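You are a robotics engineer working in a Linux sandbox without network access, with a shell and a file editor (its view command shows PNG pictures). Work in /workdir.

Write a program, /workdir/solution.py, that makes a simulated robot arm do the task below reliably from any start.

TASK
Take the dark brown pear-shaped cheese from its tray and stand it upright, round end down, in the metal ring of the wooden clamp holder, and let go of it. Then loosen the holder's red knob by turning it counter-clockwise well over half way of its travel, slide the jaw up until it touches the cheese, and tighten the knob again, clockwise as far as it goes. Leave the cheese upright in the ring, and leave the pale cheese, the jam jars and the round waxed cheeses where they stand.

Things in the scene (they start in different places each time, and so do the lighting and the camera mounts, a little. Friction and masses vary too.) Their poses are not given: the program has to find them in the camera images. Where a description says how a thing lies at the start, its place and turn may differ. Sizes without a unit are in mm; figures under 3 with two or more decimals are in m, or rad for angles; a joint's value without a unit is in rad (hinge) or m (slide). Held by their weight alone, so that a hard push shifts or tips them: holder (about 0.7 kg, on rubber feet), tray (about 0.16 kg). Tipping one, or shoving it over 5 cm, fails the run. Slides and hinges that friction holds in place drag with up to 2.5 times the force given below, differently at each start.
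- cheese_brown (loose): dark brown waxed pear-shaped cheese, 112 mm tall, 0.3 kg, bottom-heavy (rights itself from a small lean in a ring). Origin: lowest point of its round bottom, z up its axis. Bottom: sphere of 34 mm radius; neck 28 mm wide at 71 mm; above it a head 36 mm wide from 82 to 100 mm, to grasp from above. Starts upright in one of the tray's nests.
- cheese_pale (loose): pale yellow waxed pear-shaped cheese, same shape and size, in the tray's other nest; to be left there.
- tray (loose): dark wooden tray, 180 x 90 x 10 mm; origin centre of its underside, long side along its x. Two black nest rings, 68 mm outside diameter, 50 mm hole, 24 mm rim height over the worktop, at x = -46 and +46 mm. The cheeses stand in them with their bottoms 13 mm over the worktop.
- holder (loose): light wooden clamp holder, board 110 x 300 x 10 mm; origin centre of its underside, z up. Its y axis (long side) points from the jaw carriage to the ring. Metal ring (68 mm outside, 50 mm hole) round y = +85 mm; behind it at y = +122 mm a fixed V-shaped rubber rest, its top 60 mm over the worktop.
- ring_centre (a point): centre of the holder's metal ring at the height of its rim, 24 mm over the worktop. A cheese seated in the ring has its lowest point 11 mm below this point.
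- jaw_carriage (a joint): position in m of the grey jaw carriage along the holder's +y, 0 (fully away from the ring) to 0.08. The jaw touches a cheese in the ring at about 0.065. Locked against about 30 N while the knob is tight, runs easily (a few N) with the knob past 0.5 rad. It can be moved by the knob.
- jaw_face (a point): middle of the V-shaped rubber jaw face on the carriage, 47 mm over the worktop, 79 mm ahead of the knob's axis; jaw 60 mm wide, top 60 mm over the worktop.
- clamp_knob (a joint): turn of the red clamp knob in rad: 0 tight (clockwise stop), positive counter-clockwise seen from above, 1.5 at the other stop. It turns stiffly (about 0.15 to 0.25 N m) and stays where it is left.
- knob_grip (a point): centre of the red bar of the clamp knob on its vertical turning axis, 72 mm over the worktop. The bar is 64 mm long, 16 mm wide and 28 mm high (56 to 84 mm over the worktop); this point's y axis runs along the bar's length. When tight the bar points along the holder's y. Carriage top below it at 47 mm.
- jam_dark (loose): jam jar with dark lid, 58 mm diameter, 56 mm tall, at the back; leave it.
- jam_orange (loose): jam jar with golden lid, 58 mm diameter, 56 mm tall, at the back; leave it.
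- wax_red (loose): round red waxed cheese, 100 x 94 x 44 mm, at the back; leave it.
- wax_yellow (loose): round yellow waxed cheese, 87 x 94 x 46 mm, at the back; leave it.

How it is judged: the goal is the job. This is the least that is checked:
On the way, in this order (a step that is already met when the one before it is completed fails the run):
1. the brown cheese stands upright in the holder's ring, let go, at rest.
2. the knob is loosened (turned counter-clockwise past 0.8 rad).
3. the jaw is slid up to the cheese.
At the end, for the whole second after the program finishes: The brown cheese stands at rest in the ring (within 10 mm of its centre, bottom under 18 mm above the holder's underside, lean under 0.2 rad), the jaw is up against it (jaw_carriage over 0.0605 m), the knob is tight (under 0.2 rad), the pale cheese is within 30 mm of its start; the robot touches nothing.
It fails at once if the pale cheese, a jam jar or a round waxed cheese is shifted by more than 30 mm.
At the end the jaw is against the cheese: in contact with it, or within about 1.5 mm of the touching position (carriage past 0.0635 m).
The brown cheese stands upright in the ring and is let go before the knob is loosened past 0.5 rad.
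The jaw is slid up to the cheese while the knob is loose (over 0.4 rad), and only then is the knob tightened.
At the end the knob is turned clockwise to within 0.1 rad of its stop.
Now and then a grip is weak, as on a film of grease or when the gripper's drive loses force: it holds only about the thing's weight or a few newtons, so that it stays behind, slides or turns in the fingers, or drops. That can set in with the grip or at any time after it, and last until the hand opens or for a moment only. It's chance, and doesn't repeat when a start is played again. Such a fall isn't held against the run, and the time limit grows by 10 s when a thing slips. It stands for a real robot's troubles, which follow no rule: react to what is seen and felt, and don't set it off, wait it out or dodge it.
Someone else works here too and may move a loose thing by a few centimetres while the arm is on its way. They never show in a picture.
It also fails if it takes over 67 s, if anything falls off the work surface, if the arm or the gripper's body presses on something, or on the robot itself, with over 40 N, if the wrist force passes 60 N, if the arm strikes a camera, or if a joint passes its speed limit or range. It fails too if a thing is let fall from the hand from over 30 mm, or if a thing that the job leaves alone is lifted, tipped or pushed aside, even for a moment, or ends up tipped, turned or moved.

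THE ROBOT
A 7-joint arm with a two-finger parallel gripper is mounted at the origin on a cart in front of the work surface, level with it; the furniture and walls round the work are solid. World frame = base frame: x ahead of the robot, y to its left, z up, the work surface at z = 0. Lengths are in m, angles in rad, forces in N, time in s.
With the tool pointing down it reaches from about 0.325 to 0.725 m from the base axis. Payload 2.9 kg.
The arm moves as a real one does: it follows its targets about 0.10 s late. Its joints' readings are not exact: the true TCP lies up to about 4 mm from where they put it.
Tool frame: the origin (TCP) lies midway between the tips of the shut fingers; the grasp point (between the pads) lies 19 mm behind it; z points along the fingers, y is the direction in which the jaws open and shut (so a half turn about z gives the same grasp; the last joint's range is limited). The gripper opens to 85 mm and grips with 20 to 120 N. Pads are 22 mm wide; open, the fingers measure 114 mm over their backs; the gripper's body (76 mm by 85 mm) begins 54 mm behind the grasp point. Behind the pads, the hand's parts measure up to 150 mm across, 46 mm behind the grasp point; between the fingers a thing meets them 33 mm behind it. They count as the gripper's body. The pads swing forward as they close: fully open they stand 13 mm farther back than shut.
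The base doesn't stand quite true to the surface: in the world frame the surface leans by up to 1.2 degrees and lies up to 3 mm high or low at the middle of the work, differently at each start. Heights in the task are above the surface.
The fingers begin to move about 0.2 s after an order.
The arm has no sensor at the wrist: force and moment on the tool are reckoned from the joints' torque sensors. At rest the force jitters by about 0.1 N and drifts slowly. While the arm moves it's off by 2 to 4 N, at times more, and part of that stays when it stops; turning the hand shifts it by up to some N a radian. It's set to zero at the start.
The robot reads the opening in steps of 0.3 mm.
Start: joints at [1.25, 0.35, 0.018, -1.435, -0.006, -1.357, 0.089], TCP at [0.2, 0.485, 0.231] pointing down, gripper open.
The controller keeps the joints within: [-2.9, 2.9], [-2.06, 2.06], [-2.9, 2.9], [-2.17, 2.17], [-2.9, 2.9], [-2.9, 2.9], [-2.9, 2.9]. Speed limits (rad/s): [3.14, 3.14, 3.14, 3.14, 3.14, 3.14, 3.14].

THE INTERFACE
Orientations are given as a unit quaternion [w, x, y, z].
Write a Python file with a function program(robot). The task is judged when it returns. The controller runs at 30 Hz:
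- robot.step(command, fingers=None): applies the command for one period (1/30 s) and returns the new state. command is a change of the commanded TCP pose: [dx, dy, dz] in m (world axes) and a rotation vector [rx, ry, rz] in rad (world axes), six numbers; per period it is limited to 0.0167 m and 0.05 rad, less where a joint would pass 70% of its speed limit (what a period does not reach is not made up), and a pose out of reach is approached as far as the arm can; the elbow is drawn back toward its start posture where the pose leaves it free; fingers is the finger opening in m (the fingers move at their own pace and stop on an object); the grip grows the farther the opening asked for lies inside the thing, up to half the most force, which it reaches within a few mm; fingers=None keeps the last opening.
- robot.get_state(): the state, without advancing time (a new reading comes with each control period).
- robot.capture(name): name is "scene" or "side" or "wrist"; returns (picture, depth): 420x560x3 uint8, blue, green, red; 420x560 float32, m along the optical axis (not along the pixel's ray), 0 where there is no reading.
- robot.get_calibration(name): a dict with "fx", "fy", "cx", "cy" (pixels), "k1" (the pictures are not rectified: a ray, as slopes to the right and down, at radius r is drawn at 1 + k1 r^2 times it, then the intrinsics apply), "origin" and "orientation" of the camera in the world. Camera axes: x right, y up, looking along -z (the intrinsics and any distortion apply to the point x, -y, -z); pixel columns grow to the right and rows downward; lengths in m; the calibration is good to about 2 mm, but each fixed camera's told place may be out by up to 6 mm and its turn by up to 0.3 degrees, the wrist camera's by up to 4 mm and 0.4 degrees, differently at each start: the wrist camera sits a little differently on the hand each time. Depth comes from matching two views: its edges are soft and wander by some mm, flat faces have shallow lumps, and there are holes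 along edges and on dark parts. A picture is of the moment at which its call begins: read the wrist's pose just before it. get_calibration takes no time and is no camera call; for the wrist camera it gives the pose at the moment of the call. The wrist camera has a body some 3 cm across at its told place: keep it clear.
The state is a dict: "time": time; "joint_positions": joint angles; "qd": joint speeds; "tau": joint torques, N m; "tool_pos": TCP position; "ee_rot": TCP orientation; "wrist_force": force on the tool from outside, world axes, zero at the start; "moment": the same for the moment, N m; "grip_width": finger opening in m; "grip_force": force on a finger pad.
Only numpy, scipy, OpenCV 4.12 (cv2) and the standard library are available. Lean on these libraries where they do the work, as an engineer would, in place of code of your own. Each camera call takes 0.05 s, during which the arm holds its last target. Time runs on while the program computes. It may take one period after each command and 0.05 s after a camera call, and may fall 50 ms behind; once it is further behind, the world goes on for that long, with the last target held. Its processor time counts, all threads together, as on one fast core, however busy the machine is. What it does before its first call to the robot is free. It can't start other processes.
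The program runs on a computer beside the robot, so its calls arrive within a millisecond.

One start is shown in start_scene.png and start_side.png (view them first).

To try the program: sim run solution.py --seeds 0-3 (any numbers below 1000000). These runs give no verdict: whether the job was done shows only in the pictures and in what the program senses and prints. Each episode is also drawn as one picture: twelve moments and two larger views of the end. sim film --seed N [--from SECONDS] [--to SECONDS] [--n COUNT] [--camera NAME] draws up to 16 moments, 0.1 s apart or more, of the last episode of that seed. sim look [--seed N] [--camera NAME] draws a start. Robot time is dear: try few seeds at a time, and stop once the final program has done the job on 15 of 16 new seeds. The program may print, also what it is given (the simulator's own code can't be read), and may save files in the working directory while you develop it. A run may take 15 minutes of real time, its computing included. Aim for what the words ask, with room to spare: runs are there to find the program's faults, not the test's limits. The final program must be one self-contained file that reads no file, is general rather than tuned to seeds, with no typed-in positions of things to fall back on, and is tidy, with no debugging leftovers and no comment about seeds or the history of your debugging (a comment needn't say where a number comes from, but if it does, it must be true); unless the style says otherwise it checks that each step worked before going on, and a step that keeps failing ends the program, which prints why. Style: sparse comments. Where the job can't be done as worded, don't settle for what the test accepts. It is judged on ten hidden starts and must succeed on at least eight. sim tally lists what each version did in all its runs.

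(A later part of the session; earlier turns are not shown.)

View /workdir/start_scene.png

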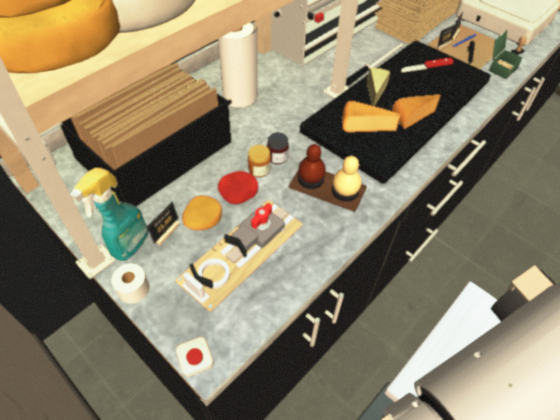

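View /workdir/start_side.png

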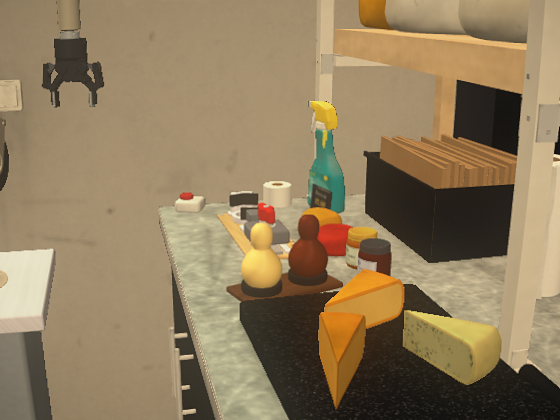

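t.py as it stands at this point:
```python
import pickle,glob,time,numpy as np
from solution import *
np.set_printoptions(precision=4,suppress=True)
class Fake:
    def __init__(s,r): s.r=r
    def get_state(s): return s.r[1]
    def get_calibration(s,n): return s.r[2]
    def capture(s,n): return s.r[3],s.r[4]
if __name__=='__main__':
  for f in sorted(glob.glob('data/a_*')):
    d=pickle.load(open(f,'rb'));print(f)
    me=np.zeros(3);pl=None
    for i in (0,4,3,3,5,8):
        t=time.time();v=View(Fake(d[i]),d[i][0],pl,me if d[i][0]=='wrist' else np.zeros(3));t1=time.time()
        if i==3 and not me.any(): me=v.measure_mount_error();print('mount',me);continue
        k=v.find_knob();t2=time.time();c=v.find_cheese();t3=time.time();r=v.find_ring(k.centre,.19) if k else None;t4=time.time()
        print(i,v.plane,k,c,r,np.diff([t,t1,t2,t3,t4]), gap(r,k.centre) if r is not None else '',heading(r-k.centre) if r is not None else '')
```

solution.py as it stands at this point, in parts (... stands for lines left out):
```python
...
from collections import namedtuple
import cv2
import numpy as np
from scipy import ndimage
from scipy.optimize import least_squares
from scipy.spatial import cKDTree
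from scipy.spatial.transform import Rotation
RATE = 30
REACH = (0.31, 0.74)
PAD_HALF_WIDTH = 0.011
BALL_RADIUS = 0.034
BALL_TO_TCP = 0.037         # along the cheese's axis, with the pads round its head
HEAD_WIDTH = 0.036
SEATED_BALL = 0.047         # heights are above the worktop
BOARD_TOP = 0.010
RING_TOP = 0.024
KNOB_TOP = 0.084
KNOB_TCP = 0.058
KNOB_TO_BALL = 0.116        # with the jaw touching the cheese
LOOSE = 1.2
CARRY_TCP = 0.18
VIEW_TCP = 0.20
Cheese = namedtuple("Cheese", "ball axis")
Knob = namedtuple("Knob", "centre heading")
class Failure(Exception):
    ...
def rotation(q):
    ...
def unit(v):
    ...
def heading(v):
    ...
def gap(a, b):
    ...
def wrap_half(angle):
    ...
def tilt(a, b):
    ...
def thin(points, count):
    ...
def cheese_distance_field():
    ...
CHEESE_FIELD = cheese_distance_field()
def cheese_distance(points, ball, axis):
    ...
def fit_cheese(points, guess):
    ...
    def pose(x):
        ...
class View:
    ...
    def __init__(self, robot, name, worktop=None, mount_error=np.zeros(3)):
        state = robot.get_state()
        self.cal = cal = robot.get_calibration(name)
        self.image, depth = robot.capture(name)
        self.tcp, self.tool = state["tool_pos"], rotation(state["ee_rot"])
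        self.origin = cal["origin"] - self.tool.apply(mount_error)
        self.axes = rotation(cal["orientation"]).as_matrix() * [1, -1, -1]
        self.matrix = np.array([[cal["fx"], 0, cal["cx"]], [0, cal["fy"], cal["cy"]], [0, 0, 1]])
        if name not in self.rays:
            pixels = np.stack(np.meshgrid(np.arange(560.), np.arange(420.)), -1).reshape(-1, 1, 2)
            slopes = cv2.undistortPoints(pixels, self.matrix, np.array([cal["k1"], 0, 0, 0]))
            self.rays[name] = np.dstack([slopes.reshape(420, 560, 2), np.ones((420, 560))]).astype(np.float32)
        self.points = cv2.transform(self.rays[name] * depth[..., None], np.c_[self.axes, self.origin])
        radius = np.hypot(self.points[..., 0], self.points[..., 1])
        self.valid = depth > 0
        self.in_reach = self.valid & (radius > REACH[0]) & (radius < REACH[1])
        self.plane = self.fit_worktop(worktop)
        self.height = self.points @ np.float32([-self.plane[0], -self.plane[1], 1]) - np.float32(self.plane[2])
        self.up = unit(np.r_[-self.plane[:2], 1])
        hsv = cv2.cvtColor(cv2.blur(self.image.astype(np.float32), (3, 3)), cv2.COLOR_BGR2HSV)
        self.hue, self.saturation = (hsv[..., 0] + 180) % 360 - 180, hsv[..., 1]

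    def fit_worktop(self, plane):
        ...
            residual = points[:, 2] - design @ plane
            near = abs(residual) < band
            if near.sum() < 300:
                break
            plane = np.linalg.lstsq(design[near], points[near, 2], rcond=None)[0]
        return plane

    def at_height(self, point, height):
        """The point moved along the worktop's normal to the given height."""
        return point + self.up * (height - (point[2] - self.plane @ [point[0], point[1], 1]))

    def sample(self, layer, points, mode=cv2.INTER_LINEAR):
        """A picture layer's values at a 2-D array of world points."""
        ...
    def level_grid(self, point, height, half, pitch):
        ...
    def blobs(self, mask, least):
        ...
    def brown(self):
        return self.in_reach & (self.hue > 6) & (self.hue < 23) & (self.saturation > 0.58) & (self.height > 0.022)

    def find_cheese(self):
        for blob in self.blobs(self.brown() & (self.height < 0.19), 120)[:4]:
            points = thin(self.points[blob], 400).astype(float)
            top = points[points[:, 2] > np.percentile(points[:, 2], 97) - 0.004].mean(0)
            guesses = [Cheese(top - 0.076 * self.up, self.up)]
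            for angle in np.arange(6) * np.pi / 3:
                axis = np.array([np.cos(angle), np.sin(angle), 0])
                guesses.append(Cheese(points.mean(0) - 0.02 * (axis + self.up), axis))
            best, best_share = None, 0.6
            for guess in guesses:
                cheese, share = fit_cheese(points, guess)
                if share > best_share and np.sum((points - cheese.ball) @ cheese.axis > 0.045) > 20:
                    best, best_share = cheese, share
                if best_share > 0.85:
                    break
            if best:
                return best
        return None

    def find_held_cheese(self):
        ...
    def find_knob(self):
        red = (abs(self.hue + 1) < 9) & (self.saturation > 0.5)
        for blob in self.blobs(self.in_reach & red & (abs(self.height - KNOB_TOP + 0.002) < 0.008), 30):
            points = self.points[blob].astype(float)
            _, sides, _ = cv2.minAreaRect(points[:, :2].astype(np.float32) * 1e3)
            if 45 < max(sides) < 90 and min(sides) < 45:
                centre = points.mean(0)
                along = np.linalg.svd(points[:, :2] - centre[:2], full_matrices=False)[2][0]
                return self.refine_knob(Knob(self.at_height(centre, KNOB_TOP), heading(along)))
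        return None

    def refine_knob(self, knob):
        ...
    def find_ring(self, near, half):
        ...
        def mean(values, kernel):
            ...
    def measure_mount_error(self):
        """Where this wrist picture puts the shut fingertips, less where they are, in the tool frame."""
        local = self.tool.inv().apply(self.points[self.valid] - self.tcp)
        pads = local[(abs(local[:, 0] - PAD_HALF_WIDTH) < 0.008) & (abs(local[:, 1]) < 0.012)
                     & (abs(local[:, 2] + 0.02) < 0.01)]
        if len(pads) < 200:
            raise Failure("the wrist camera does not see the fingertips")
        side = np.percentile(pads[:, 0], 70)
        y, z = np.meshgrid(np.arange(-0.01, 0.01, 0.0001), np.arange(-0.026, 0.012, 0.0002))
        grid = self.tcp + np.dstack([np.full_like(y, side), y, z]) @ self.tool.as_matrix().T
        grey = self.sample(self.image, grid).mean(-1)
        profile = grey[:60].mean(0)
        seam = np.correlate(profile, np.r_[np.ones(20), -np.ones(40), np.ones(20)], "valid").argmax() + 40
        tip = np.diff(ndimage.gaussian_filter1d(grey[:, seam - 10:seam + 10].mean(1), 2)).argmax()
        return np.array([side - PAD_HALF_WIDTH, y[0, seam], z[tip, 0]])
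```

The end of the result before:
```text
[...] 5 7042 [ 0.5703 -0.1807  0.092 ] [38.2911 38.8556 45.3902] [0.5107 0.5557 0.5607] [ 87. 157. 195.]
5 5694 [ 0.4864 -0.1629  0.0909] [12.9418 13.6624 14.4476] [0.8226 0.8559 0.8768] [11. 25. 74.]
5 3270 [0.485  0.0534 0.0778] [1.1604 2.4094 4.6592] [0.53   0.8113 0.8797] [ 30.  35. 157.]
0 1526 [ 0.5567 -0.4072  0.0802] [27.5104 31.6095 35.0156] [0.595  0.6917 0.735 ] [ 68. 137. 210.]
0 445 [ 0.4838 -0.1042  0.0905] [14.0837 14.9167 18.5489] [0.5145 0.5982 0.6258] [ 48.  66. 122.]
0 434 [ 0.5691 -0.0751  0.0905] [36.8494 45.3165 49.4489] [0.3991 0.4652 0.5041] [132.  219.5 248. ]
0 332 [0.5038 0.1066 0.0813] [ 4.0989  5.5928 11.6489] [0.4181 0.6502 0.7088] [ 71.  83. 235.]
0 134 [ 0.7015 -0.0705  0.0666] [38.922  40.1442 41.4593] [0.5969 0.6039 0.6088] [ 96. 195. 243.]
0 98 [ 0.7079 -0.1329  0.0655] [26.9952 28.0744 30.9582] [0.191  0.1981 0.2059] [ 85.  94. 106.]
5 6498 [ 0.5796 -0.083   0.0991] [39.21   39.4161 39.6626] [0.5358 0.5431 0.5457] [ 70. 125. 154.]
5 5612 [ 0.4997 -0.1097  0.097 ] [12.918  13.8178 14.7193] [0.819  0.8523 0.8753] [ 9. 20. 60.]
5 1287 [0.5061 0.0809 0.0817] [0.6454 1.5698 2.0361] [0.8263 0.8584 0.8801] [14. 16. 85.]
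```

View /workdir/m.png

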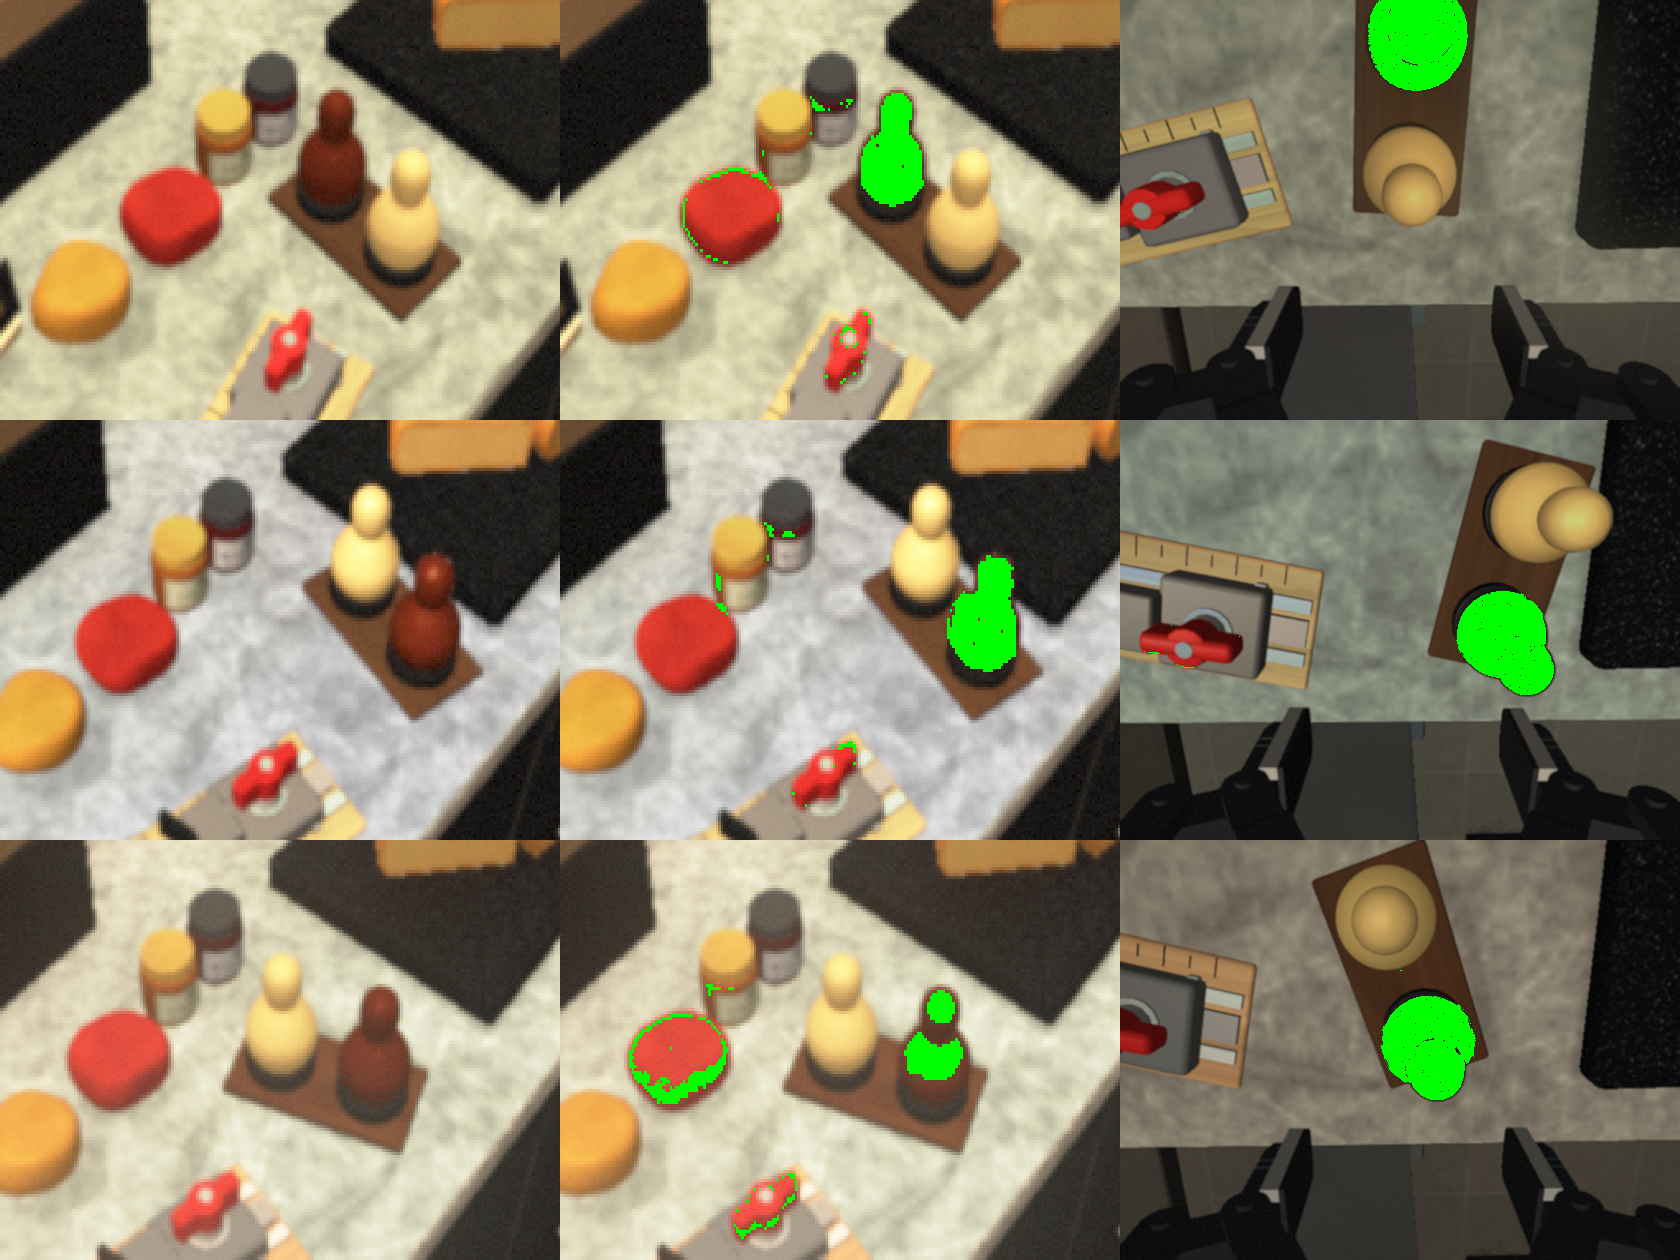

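```bash
cd /workdir; python3 - <<'E'
s=open('solution.py').read()
s=s.replace('''        return self.in_reach & (self.hue > 6) & (self.hue < 23) & (self.saturation > 0.58) & (self.height > 0.022)
''','''        colour = (self.hue > 8) & (self.hue < 24) & (self.saturation > 0.33) & (self.brightness < 185)
        colour = cv2.morphologyEx(colour.astype(np.uint8), cv2.MORPH_OPEN, np.ones((4, 4), np.uint8)) > 0
        return colour & self.in_reach & (self.height > 0.022)
''')
s=s.replace("self.hue, self.saturation = (hsv[..., 0] + 180) % 360 - 180, hsv[..., 1]","self.hue, self.saturation, self.brightness = (hsv[..., 0] + 180) % 360 - 180, hsv[..., 1], hsv[..., 2]")
s=s.replace('''            top = points[''','''            if np.linalg.norm(np.ptp(points, axis=0)) < 0.07:
                continue
            top = points[''')
s=s.replace('''                if share > best_share and np.sum((points - cheese.ball) @ cheese.axis > 0.045) > 20:
''','''                axial = (points - cheese.ball) @ cheese.axis
                whole = min(np.sum(axial > 0.045), np.sum(axial < 0.03)) > 20
                if share > best_share and whole and self.height_of(cheese.ball) > BALL_RADIUS - 0.008:
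''')
s=s.replace('''    def at_height(self''','''    def height_of(self, point):
        return point[2] - self.plane @ [point[0], point[1], 1]

    def at_height(self''')
s=s.replace("(height - (point[2] - self.plane @ [point[0], point[1], 1]))","(height - self.height_of(point))")
s=s.replace("(abs(self.hue + 1) < 9) & (self.saturation > 0.5)","(abs(self.hue) < 10) & (self.saturation > 0.4)")
s=s[:s.index("        y, z = np.meshgrid(np.arange(-0.01")]+'''        y, z = np.meshgrid(np.arange(-0.01, 0.01, 0.0001), np.linspace(-0.028, -0.014, 30))
        grid = self.tcp + np.dstack([np.full_like(y, side), y, z]) @ self.tool.as_matrix().T
        profile = self.sample(self.image, grid).mean((0, 2))
        seam = np.correlate(profile, np.r_[np.ones(20), -np.ones(40), np.ones(20)], "valid").argmax() + 40
        return np.array([side - PAD_HALF_WIDTH, y[0, seam], 0])

    def jaw_direction(self, knob):
        """The way along the tight knob's bar that leads to the jaw's block."""
        along = np.array([np.cos(knob.heading), np.sin(knob.heading), 0])
        points = self.points[self.valid & (abs(self.height - 0.059) < 0.007)]
        ahead, behind = (np.sum(np.linalg.norm((points - knob.centre - t * along)[:, :2], axis=1) < 0.018)
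                         for t in (0.055, -0.055))
        return along if ahead > behind else -along


# ---------------------------------------------------------------- motion

class Arm:
    def __init__(self, robot):
        self.robot = robot
        state = robot.get_state()
        self.target, self.attitude = state["tool_pos"].copy(), rotation(state["ee_rot"])

    @property
    def state(self):
        return self.robot.get_state()

    @property
    def pos(self):
        return self.state["tool_pos"]

    @property
    def width(self):
        return self.state["grip_width"]

    def step(self, target, attitude, fingers=None):
        command = np.r_[target - self.target, (attitude * self.attitude.inv()).as_rotvec()]
        self.target, self.attitude = np.array(target), attitude
        return self.robot.step(command, fingers)

    def wait(self, seconds, fingers=None):
        return [self.robot.step(np.zeros(6), fingers) for _ in range(max(1, round(seconds * RATE)))]

    def move(self, target, attitude=None, speed=0.4, spin=1.3, fingers=None, stop=None):
        """A smooth straight move with the given peak speeds; returns False if stop(state) cut it short."""
        start, first = self.target, self.attitude
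        shift = target - start
        turn = np.zeros(3) if attitude is None else (attitude * first.inv()).as_rotvec()
        length, angle = np.linalg.norm(shift), np.linalg.norm(turn)
        seconds = max(1.875 * length / speed, 1.875 * angle / spin, 2.6 * np.sqrt(length), 0.2)
        for t in np.linspace(0, 1, int(seconds * RATE) + 2)[1:]:
            s = t ** 3 * (10 - 15 * t + 6 * t * t)
            state = self.step(start + s * shift, Rotation.from_rotvec(s * turn) * first, fingers)
            if stop and stop(state):
                return False
        return True

    def settle(self):
        recent = [s["tool_pos"] for s in self.wait(0.17)]
        for _ in range(RATE):
            if np.ptp(recent[-4:], axis=0).max() < 0.0005:
                break
            recent.append(self.wait(0)[0]["tool_pos"])

    def wrench(self, seconds=0.1):
        return np.mean([np.r_[s["wrist_force"], s["moment"]] for s in self.wait(seconds)], axis=0)

    def fingers(self, opening):
        """Orders an opening and waits until the fingers have stopped."""
        widths = [s["grip_width"] for s in self.wait(0.37, opening)]
        for _ in range(2 * RATE):
            if np.ptp(widths[-4:]) < 0.0005:
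                break
            widths.append(self.wait(0)[0]["grip_width"])
        return widths[-1]


# ---------------------------------------------------------------- the job

class Job:
    def __init__(self, robot):
        self.robot, self.arm = robot, Arm(robot)
        self.worktop, self.up, self.mount_error = None, np.array([0, 0, 1.0]), np.zeros(3)

    def say(self, text):
        print(f"{self.arm.state['time']:5.1f} s  {text}")

    def look(self, name="wrist"):
        self.view = View(self.robot, name, self.worktop, self.mount_error * (name == "wrist"))
        return self.view

    def above(self, point, height):
        return self.view.at_height(point, height)

    def pointing(self, yaw, axis=None):
        """Tool attitude with the fingers against axis (the worktop's normal by default) and the camera toward yaw."""
        z = -(self.up if axis is None else axis)
        y = unit(np.cross(z, [np.cos(yaw), np.sin(yaw), 0]))
        return Rotation.from_matrix(np.c_[np.cross(y, z), y, z])

    def view_from_above(self, point, yaw=None, fingers=None):
        yaw = heading(point) if yaw is None else yaw
        back = 0.03 * np.array([np.cos(yaw), np.sin(yaw), 0])
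        self.arm.move(self.above(point - back, VIEW_TCP), self.pointing(yaw), fingers=fingers)
        self.arm.wait(0.15)
        return self.look()

    def run(self):
        arm = self.arm
        view = self.look("scene")
        knob, cheese = view.find_knob(), view.find_cheese()
        self.worktop, self.up = view.plane, view.up
        along = view.jaw_direction(knob)
        hy = heading(along) - np.pi / 2
        view = self.view_from_above(knob.centre + 0.09 * along, hy, fingers=0)
        self.mount_error = view.measure_mount_error()
        self.worktop = None
        view = self.look()
        self.worktop, self.up = view.plane, view.up
        knob = view.find_knob()
        ring = view.find_ring(knob.centre + 0.16 * along, 0.04)
        self.say(f"{self.mount_error} {knob} {ring} {cheese}")
        yaw = 0.0
        for _ in range(3):
            arm.move(self.above(cheese.ball, 0.165), self.pointing(yaw), fingers=0.07)
            arm.settle()
            old, cheese = cheese, self.look().find_cheese()
            self.say(f"{cheese}")
            if gap(old.ball, cheese.ball) < 0.008:
                break
        arm.move(cheese.ball + BALL_TO_TCP * cheese.axis, speed=0.15)
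        arm.settle()
        self.say(f"{self.look().find_held_cheese()} {arm.pos}")
        self.say(f"grip {arm.fingers(0.02)}")
        arm.move(self.above(arm.target, CARRY_TCP), speed=0.25)
        self.say(f"{self.look().find_held_cheese()} {arm.pos}")
        back = 0.04 * np.array([np.cos(hy), np.sin(hy), 0])
        arm.move(self.above(ring - back, CARRY_TCP), self.pointing(hy))
        arm.settle()
        view = self.look()
        held, ring = view.find_held_cheese(), view.find_ring(ring, 0.05)
        self.say(f"{held} {arm.pos} {ring}")
        off = view.tcp - held.ball
        arm.move(self.above(ring, 0.10) + off)
        arm.settle()
        view = self.look()
        self.say(f"{view.find_held_cheese()} {arm.pos} {view.find_ring(ring, 0.05)}")
        arm.move(self.above(ring, SEATED_BALL + 0.008) + off, speed=0.1)
        arm.settle()
        f0 = arm.wrench()
        for _ in range(60):
            s = arm.step(arm.target - 0.0004 * self.up, arm.attitude)
            if s["wrist_force"][2] - f0[2] > 4:
                break
        self.say(f"touch {view.height_of(arm.pos - off)}")
        arm.fingers(0.07)
        arm.move(self.above(arm.target, 0.16), speed=0.25)
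        view = self.view_from_above(ring - 0.08 * along, hy, fingers=0.05)
        cheese, knob = view.find_cheese(), view.find_knob()
        self.say(f"{cheese} {knob} {view.height_of(cheese.ball)}")
        along = unit(self.above(cheese.ball, KNOB_TOP) - knob.centre)
        dist = gap(cheese.ball, knob.centre)
        yaw = heading(-along)
        arm.move(self.above(knob.centre, 0.115), self.pointing(yaw))
        arm.settle()
        knob = self.look().find_knob()
        self.say(f"{knob} {dist} {yaw}")
        arm.move(self.above(knob.centre, KNOB_TCP), speed=0.12)
        arm.settle()
        self.look()
        self.say(f"grip {arm.fingers(0)}")
        arm.move(arm.target, self.pointing(yaw + LOOSE), spin=1.0)
        arm.wait(0.3)
        self.look()
        self.say("loose")
        for _ in range(int((dist - KNOB_TO_BALL + 0.004) / 0.0007)):
            arm.step(arm.target + 0.0007 * along, arm.attitude)
        arm.wait(0.4)
        self.look()
        self.say("slid")
        arm.move(arm.target, self.pointing(yaw + 0.15), spin=1.0)
        for t in np.linspace(0.15, -0.06, 30):
            arm.step(arm.target, self.pointing(yaw + t))
        arm.wait(0.3)
        self.say("tight")
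        arm.fingers(0.05)
        arm.move(self.above(arm.target, 0.15), speed=0.25)
        view = self.view_from_above(ring - 0.06 * along, hy)
        cheese, knob = view.find_cheese(), view.find_knob()
        self.say(f"{cheese} {knob} {gap(cheese.ball, knob.centre)} {wrap_half(knob.heading - heading(cheese.ball - knob.centre))}")


def program(robot):
    try:
        Job(robot).run()
    except Failure as reason:
        print(f"Stopped: {reason}")
'''
open('solution.py','w').write(s)
E
cat > wrap.py <<'E'

_program = program
def program(robot):
    import pickle, zlib, traceback
    np.set_printoptions(precision=4, suppress=True, linewidth=200)
    log, shots = [], []
    class W:
        get_state = staticmethod(robot.get_state)
        get_calibration = staticmethod(robot.get_calibration)
        def step(s, c, f=None):
            st = robot.step(c, f); log.append((np.array(c), f, st)); return st
        def capture(s, n):
            st, c = robot.get_state(), robot.get_calibration(n)
            r = robot.capture(n); shots.append((n, st, c) + tuple(r)); return r
    try:
        _program(W())
    except Exception:
        print(traceback.format_exc())
    name = '/workdir/data/r_%d.pkl' % (zlib.crc32(shots[0][3].tobytes()) % 10000)
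    print(name)
    pickle.dump((log, shots), open(name, 'wb'))
E
cat > go.sh <<'E'
cat solution.py wrap.py > dev.py; sim run dev.py --seeds $1
E
python3 t.py | cut -c1-250; python3 -c "import matplotlib; print('mpl')"; bash go.sh 0
```

```text
data/a_870.pkl
0 [-0.014   0.0029  0.0048] Knob(centre=array([0.5036, 0.0739, 0.082 ]), heading=np.float64(1.7804845029128176)) Cheese(ball=array([ 0.6076, -0.1073,  0.0408]), axis=array([0.0341, 0.0419, 0.9985])) None [0.0392 0.0039 0.0892 0.1049]  
4 [-0.0122  0.0021  0.0039] Knob(centre=array([0.5036, 0.0739, 0.0819]), heading=np.float64(1.820171631821506)) Cheese(ball=array([ 0.6087, -0.1082,  0.0407]), axis=array([0.0353, 0.0823, 0.996 ])) None [0.0128 0.0041 0.111  0.1009]  
mount [ 0.0007 -0.003   0.    ]
3 [-0.0239 -0.0013  0.0129] Knob(centre=array([0.4983, 0.0729, 0.0849]), heading=np.float64(-1.3319282294890102)) None [0.4599 0.2353 0.0256] [0.0136 0.0042 0.0018 0.0964] 0.16690943212494772 1.8031374329564547
5 [-0.024   0.0006  0.0132] Knob(centre=array([0.4973, 0.0733, 0.0853]), heading=np.float64(1.8601981850281757)) Cheese(ball=array([ 0.6031, -0.1071,  0.046 ]), axis=array([ 0.0205, -0.0017,  0.9998])) None [0.0135 0.004  0.0078 0.0912]  
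8 [-0.022  -0.0069  0.0129] Knob(centre=array([0.4981, 0.0729, 0.0854]), heading=np.float64(-1.3312160020841164)) Cheese(ball=array([ 0.6669, -0.0325,  0.0531]), axis=array([ 0.9094,  0.1858, -0.3721])) [0.4593 0.2365 0.0252] [0.0132 0.0041 0.1829 0.
data/a_899.pkl
0 [ 0.0031  0.0179 -0.0102] Knob(centre=array([0.4844, 0.0605, 0.0764]), heading=np.float64(1.5006758837879457)) Cheese(ball=array([ 0.4795, -0.1633,  0.0339]), axis=array([0.0555, 0.0179, 0.9983])) None [0.0112 0.0043 0.079  0.1023]  
4 [ 0.0052  0.0199 -0.0117] Knob(centre=array([0.4846, 0.0603, 0.076 ]), heading=np.float64(1.4939529720066163)) Cheese(ball=array([ 0.4808, -0.1626,  0.0349]), axis=array([-0.002 , -0.0052,  1.    ])) None [0.0111 0.0041 0.1046 0.1002]  
mount [-0.0007  0.0002  0.    ]
3 [-0.0018  0.0087 -0.0007] Knob(centre=array([0.483 , 0.0551, 0.0829]), heading=np.float64(1.392699744139157)) None [0.5154 0.2111 0.0242] [0.0138 0.0043 0.0017 0.1002] 0.1593473659960385 1.3661086316052122
5 [-0.0021  0.0106 -0.0018] Knob(centre=array([0.4832, 0.0557, 0.0818]), heading=np.float64(1.4119007344552383)) Cheese(ball=array([ 0.4789, -0.1682,  0.043 ]), axis=array([0.0099, 0.0014, 0.9999])) None [0.0156 0.0041 0.0091 0.0987]  
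8 [ 0.0034  0.0102 -0.0037] Knob(centre=array([0.4999, 0.047 , 0.0825]), heading=np.float64(-1.7255959502666638)) None [0.5318 0.2033 0.0242] [0.0127 0.0034 0.0013 0.0727] 0.15949782946561264 1.3696151718687843
data/a_938.pkl
0 [-0.0034  0.016   0.0032] Knob(centre=array([0.505, 0.101, 0.087]), heading=np.float64(1.3722185403232197)) Cheese(ball=array([ 0.4888, -0.1126,  0.0465]), axis=array([ 0.0345, -0.0187,  0.9992])) None [0.0089 0.0031 0.0904 0.0683]  
4 [-0.0027  0.0157  0.0027] Knob(centre=array([0.505 , 0.1009, 0.0869]), heading=np.float64(1.3326753678509389)) Cheese(ball=array([ 0.4893, -0.1131,  0.0456]), axis=array([ 0.006 , -0.0356,  0.9993])) None [0.0082 0.0029 0.0889 0.0668]  
mount [0.0003 0.001  0.    ]
3 [-0.0074  0.0151  0.005 ] Knob(centre=array([0.5075, 0.1029, 0.0868]), heading=np.float64(1.352419922548124)) None [0.5456 0.2623 0.0289] [0.0102 0.0032 0.0014 0.0688] 0.1638859614655567 1.3364510540388326
5 [-0.0076  0.0169  0.0064] None Cheese(ball=array([ 0.4904, -0.1106,  0.0486]), axis=array([ 0.0125, -0.0083,  0.9999])) None [0.0104 0.0021 0.0061 0.    ]  
8 [-0.0097  0.0062  0.0079] Knob(centre=array([0.507 , 0.1023, 0.0877]), heading=np.float64(-1.772533478523981)) None None [0.0101 0.0031 0.0013 0.0692]  
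seed 0: stopped at 28.91 s: joint 7 passed its speed limit (28.91 s, 0.08 s of it while the program computed)
  peaks (forces smoothed over 0.04 s; joint_speed as a share of its limit): {'wrist_N': 27.69, 'joint_speed': 1.51}
  printed:
      2.4 s  [0.0002 0.001  0.    ] Knob(centre=array([0.5078, 0.1028, 0.0868]), heading=np.float64(1.343378751214996)) [0.5462 0.262  0.029 ] Cheese(ball=array([ 0.4888, -0.1126,  0.0465]), axis=array([ 0.0345, -0.0187,  0.9992]))
      4.8 s  Cheese(ball=array([ 0.4905, -0.1103,  0.0486]), axis=array([ 0.0181, -0.0186,  0.9997]))
      6.0 s  Cheese(ball=array([ 0.4908, -0.1108,  0.0489]), axis=array([ 0.0175, -0.0161,  0.9997])) [ 0.4923 -0.1115  0.0882]
      6.6 s  grip 0.033920000000000006
      7.5 s  Cheese(ball=array([ 0.4904, -0.1126,  0.1423]), axis=array([ 0.0192, -0.0242,  0.9995])) [ 0.4918 -0.1137  0.1819]
      9.5 s  Cheese(ball=array([0.5078, 0.2681, 0.1523]), axis=array([ 0.0163, -0.0243,  0.9996])) [0.509  0.2666 0.1905] [0.547  0.2624 0.029 ]
     10.8 s  Cheese(ball=array([0.5486, 0.2608, 0.108 ]), axis=array([ 0.0091, -0.0195,  0.9998])) [0.5492 0.2599 0.1464] [0.5464 0.2626 0.0293]
     12.9 s  touch 0.048332187497316374
     15.2 s  Cheese(ball=array([0.5461, 0.2629, 0.0533]), axis=array([ 0.0274, -0.0288,  0.9992])) Knob(centre=array([0.5079, 0.1029, 0.087 ]), heading=np.float64(1.3615154760935921)) 0.048113340388516265
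     18.1 s  Knob(centre=array([0.5078, 0.1022, 0.0875]), heading=np.float64(1.3613460132283053)) 0.16444952097447907 -1.8069102072916832
     19.9 s  grip 0.01472
     22.5 s  loose
     25.4 s  slid
     28.7 s  tight
seed 0 drawn, picture: /workdir/pics/film_5_0.png
1 run
Traceback (most recent call last):
  File "<string>", line 1, in <module>
    import matplotlib; print('mpl')
    ^^^^^^^^^^^^^^^^^
ModuleNotFoundError: No module named 'matplotlib'
```

```bash
cd /workdir; ls data; cat > plot.py <<'E'
import sys,pickle,numpy as np,cv2
from solution import rotation
from scipy.spatial.transform import Rotation as Rot
np.set_printoptions(precision=2,suppress=True,linewidth=200)
def series(f):
    log,shots=pickle.load(open(f,'rb'))
    p=shots[0][1]['tool_pos'].copy();R=rotation(shots[0][1]['ee_rot']);o=[]
    for c,fg,s in log:
        p=p+c[:3];R=Rot.from_rotvec(c[3:])*R
        e=(rotation(s['ee_rot'])*R.inv()).as_rotvec();x=rotation(s['ee_rot']).apply([1,0,0])
        o.append(np.r_[s['time'],(s['tool_pos']-p)*1e3,e,s['wrist_force'],s['moment'],s['grip_width']*1e3,s['grip_force'],s['tool_pos'],np.arctan2(x[1],x[0]),s['qd'][6],s['tau'][6]])
    return np.array(o),shots
def plot(o,t0,t1,out='m.png'):
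    o=o[(o[:,0]>=t0)&(o[:,0]<=t1)];W,H=1600,190;ims=[]
    for name,cols,lim in (('poserr',[1,2,3],8),('roterr',[4,5,6],.2),('F',[7,8,9],None),('M',[10,11,12],None),('w,gf',[13,14],None),('pos',[15,16,17],None),('yaw,qd7,tau7',[18,19,20],None)):
        im=np.full((H,W,3),255,np.uint8);d=o[:,cols];lo,hi=(max(-lim,d.min()),min(lim,d.max())) if lim else (d.min(),d.max())
        X=lambda t:(60+(t-t0)/(t1-t0)*(W-70));Y=lambda v:(H-8-(np.clip(v,lo,hi)-lo)/(hi-lo+1e-9)*(H-16))
        for t in range(int(t0)+1,int(t1)+1): cv2.line(im,(int(X(t)),0),(int(X(t)),H),(220,)*3);cv2.putText(im,str(t),(int(X(t)),H-2),0,.4,(0,0,0))
        for v in np.linspace(lo,hi,5): cv2.line(im,(60,int(Y(v))),(W,int(Y(v))),(230,)*3);cv2.putText(im,'%.2f'%v,(0,int(Y(v))+4),0,.4,(0,0,0))
        cv2.line(im,(60,int(Y(0))),(W,int(Y(0))),(120,)*3)
        for k,c in zip(range(3),((0,0,255),(0,160,0),(255,0,0))):
            if k<len(cols): cv2.polylines(im,[np.c_[X(o[:,0]),Y(d[:,k])].astype(np.int32)],False,c,1,cv2.LINE_AA)
        cv2.putText(im,name,(70,14),0,.5,(0,0,0));ims.append(im)
    cv2.imwrite(out,np.vstack(ims))
if __name__=='__main__': plot(series(sys.argv[1])[0],float(sys.argv[2]),float(sys.argv[3]))
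E
```

View /workdir/pics/film_5_0.png

```text
a_870.pkl
a_899.pkl
a_938.pkl
```

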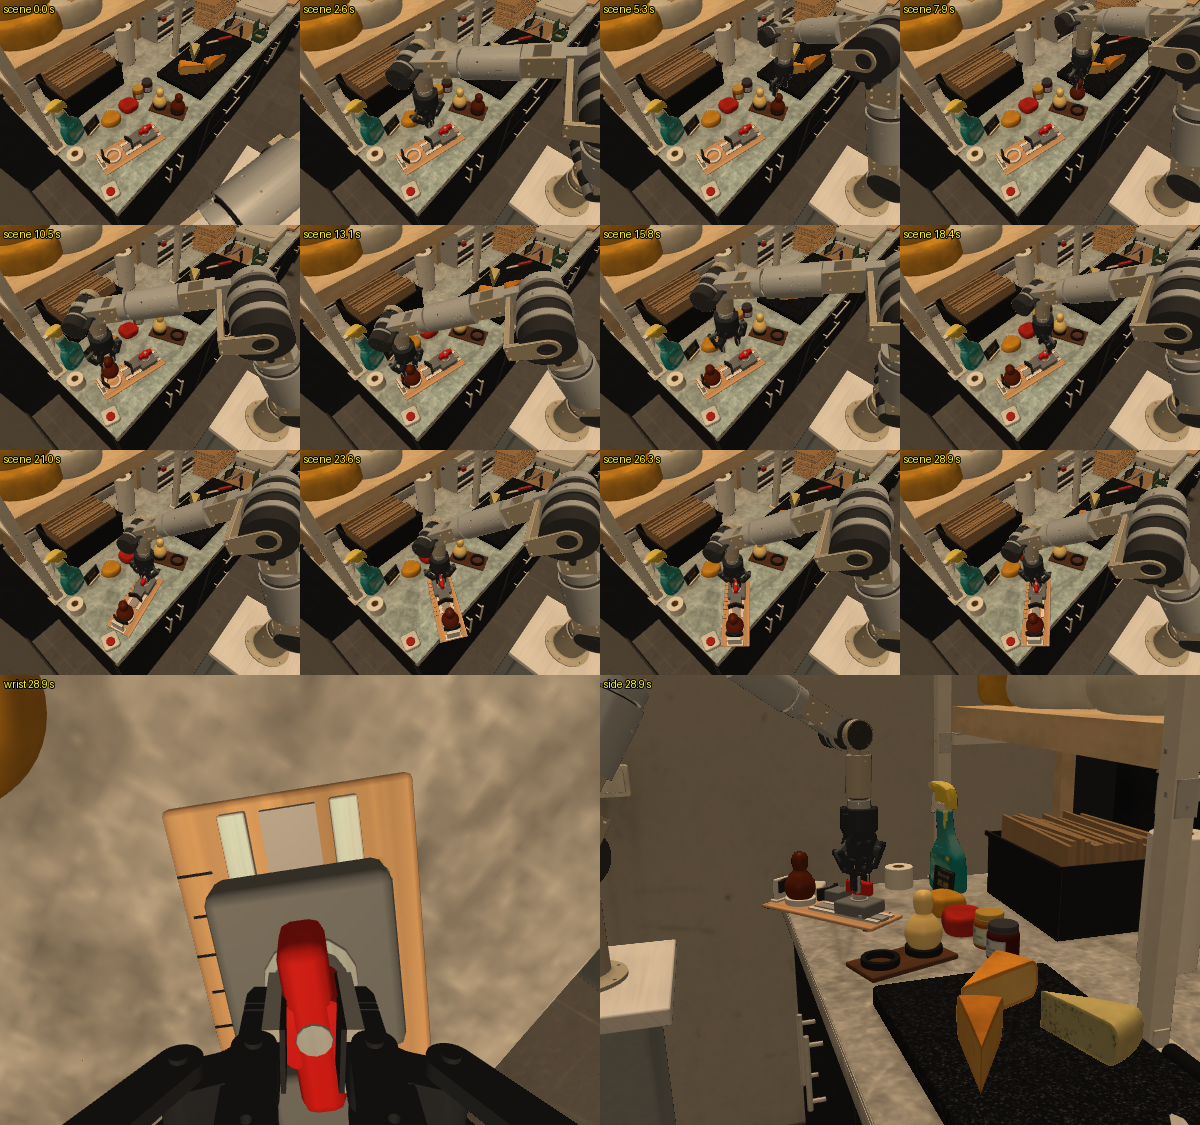

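```bash
cd /workdir; cat > wrap.py <<'E'

_program = program
def program(robot):
    import pickle, zlib, traceback
    np.set_printoptions(precision=4, suppress=True, linewidth=200)
    out = []
    def put(x):
        pickle.dump(x, out[0]); out[0].flush()
    class W:
        get_state = staticmethod(robot.get_state)
        get_calibration = staticmethod(robot.get_calibration)
        def step(s, c, f=None):
            st = robot.step(c, f); put((np.array(c), f, st)); return st
        def capture(s, n):
            st, c = robot.get_state(), robot.get_calibration(n)
            r = robot.capture(n)
            if not out:
                name = '/workdir/data/r_%d.pkl' % (zlib.crc32(r[0].tobytes()) % 10000); print(name)
                out.append(open(name, 'wb'))
            put((n, st, c) + tuple(r)); return r
    try:
        _program(W())
    except Exception:
        print(traceback.format_exc())
E
python3 - <<'E'
s=open('plot.py').read()
s=s.replace("def series(f):\n    log,shots=pickle.load(open(f,'rb'))","""def load(f):
    a=[];h=open(f,'rb')
    try:
        while 1: a.append(pickle.load(h))
    except EOFError: pass
    return [x for x in a if len(x)==3],[x for x in a if len(x)==5]
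def series(f):
    log,shots=load(f)""")
open('plot.py','w').write(s)
s=open('solution.py').read()
a=s.index('        self.say(f"grip {arm.fingers(0)}")');b=s.index('        self.say("tight")')
s=s[:a]+'''        f0 = arm.wrench(0.2)
        self.say(f"grip {arm.fingers(0)}")
        def press(shift, y, load=20):
            f = arm.state["wrist_force"][2] - f0[2]
            arm.step(arm.target + shift + self.up * np.clip((f - load) * 1.5e-5, -3e-4, 3e-4), self.pointing(y))
        for _ in range(45):
            press(0, yaw)
        for t in np.linspace(0, LOOSE, 75):
            press(0, yaw + t)
        for _ in range(10):
            press(0, yaw + LOOSE)
        self.look()
        self.say("loose")
        for _ in range(int((dist - KNOB_TO_BALL + 0.008) / 0.0007)):
            press(0.0007 * along, yaw + LOOSE)
        for _ in range(15):
            press(0, yaw + LOOSE)
        self.look()
        self.say("slid")
        for t in np.r_[np.linspace(LOOSE, 0.15, 60), np.linspace(0.15, -0.15, 40), np.full(10, -0.15), np.linspace(-0.15, -0.05, 10)]:
            press(0, yaw + t)
        for _ in range(25):
            press(0, yaw - 0.05, 0)
'''+s[b:]
open('solution.py','w').write(s)
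E
bash go.sh 0; python3 plot.py data/r_* 17 36; cp m.png m2.png;python3 plot.py data/r_* 0 18
```

View /workdir/m2.png

View /workdir/m.png

```text
seed 0: ran (37.77 s)
  peaks (forces smoothed over 0.04 s; joint_speed as a share of its limit): {'wrist_N': 34.19, 'joint_speed': 0.42}
  printed:
    /workdir/data/r_6938.pkl
      2.3 s  [0.0001 0.001  0.    ] Knob(centre=array([0.5078, 0.1028, 0.0867]), heading=np.float64(1.3457850592928804)) [0.5465 0.2621 0.029 ] Cheese(ball=array([ 0.4888, -0.1126,  0.0465]), axis=array([ 0.0345, -0.0187,  0.9992]))
      4.7 s  Cheese(ball=array([ 0.4906, -0.1105,  0.0486]), axis=array([ 0.0188, -0.0149,  0.9997]))
      5.9 s  Cheese(ball=array([ 0.4908, -0.1106,  0.049 ]), axis=array([ 0.0166, -0.0201,  0.9997])) [ 0.4924 -0.1116  0.0883]
      6.5 s  grip 0.033920000000000006
      7.4 s  Cheese(ball=array([ 0.4905, -0.1129,  0.1422]), axis=array([ 0.0181, -0.0201,  0.9996])) [ 0.4919 -0.1139  0.1819]
      9.4 s  Cheese(ball=array([0.5081, 0.2684, 0.1524]), axis=array([ 0.0145, -0.0273,  0.9995])) [0.5093 0.2666 0.1905] [0.547  0.2626 0.029 ]
     10.8 s  Cheese(ball=array([0.5484, 0.2611, 0.108 ]), axis=array([ 0.0112, -0.0253,  0.9996])) [0.5491 0.2601 0.1464] [0.5462 0.2624 0.0293]
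     12.8 s  touch 0.048358588566760535
     15.2 s  Cheese(ball=array([0.546 , 0.2627, 0.0534]), axis=array([ 0.0287, -0.0288,  0.9992])) Knob(centre=array([0.508, 0.103, 0.087]), heading=np.float64(1.3615822214118487)) 0.04812792764274541
     18.0 s  Knob(centre=array([0.5078, 0.1022, 0.0875]), heading=np.float64(1.3660782151848694)) 0.16422280359694091 -1.8059909940079688
     20.1 s  grip 0.01472
     24.5 s  loose
     27.7 s  slid
     32.5 s  tight
     36.5 s  Cheese(ball=array([0.5607, 0.263 , 0.0535]), axis=array([ 0.0255, -0.0295,  0.9992])) Knob(centre=array([0.5239, 0.1534, 0.0877]), heading=np.float64(1.2617100284066138)) 0.11556696865593563 0.014946367804848926
seed 0 drawn, picture: /workdir/pics/film_6_0.png
1 run
```

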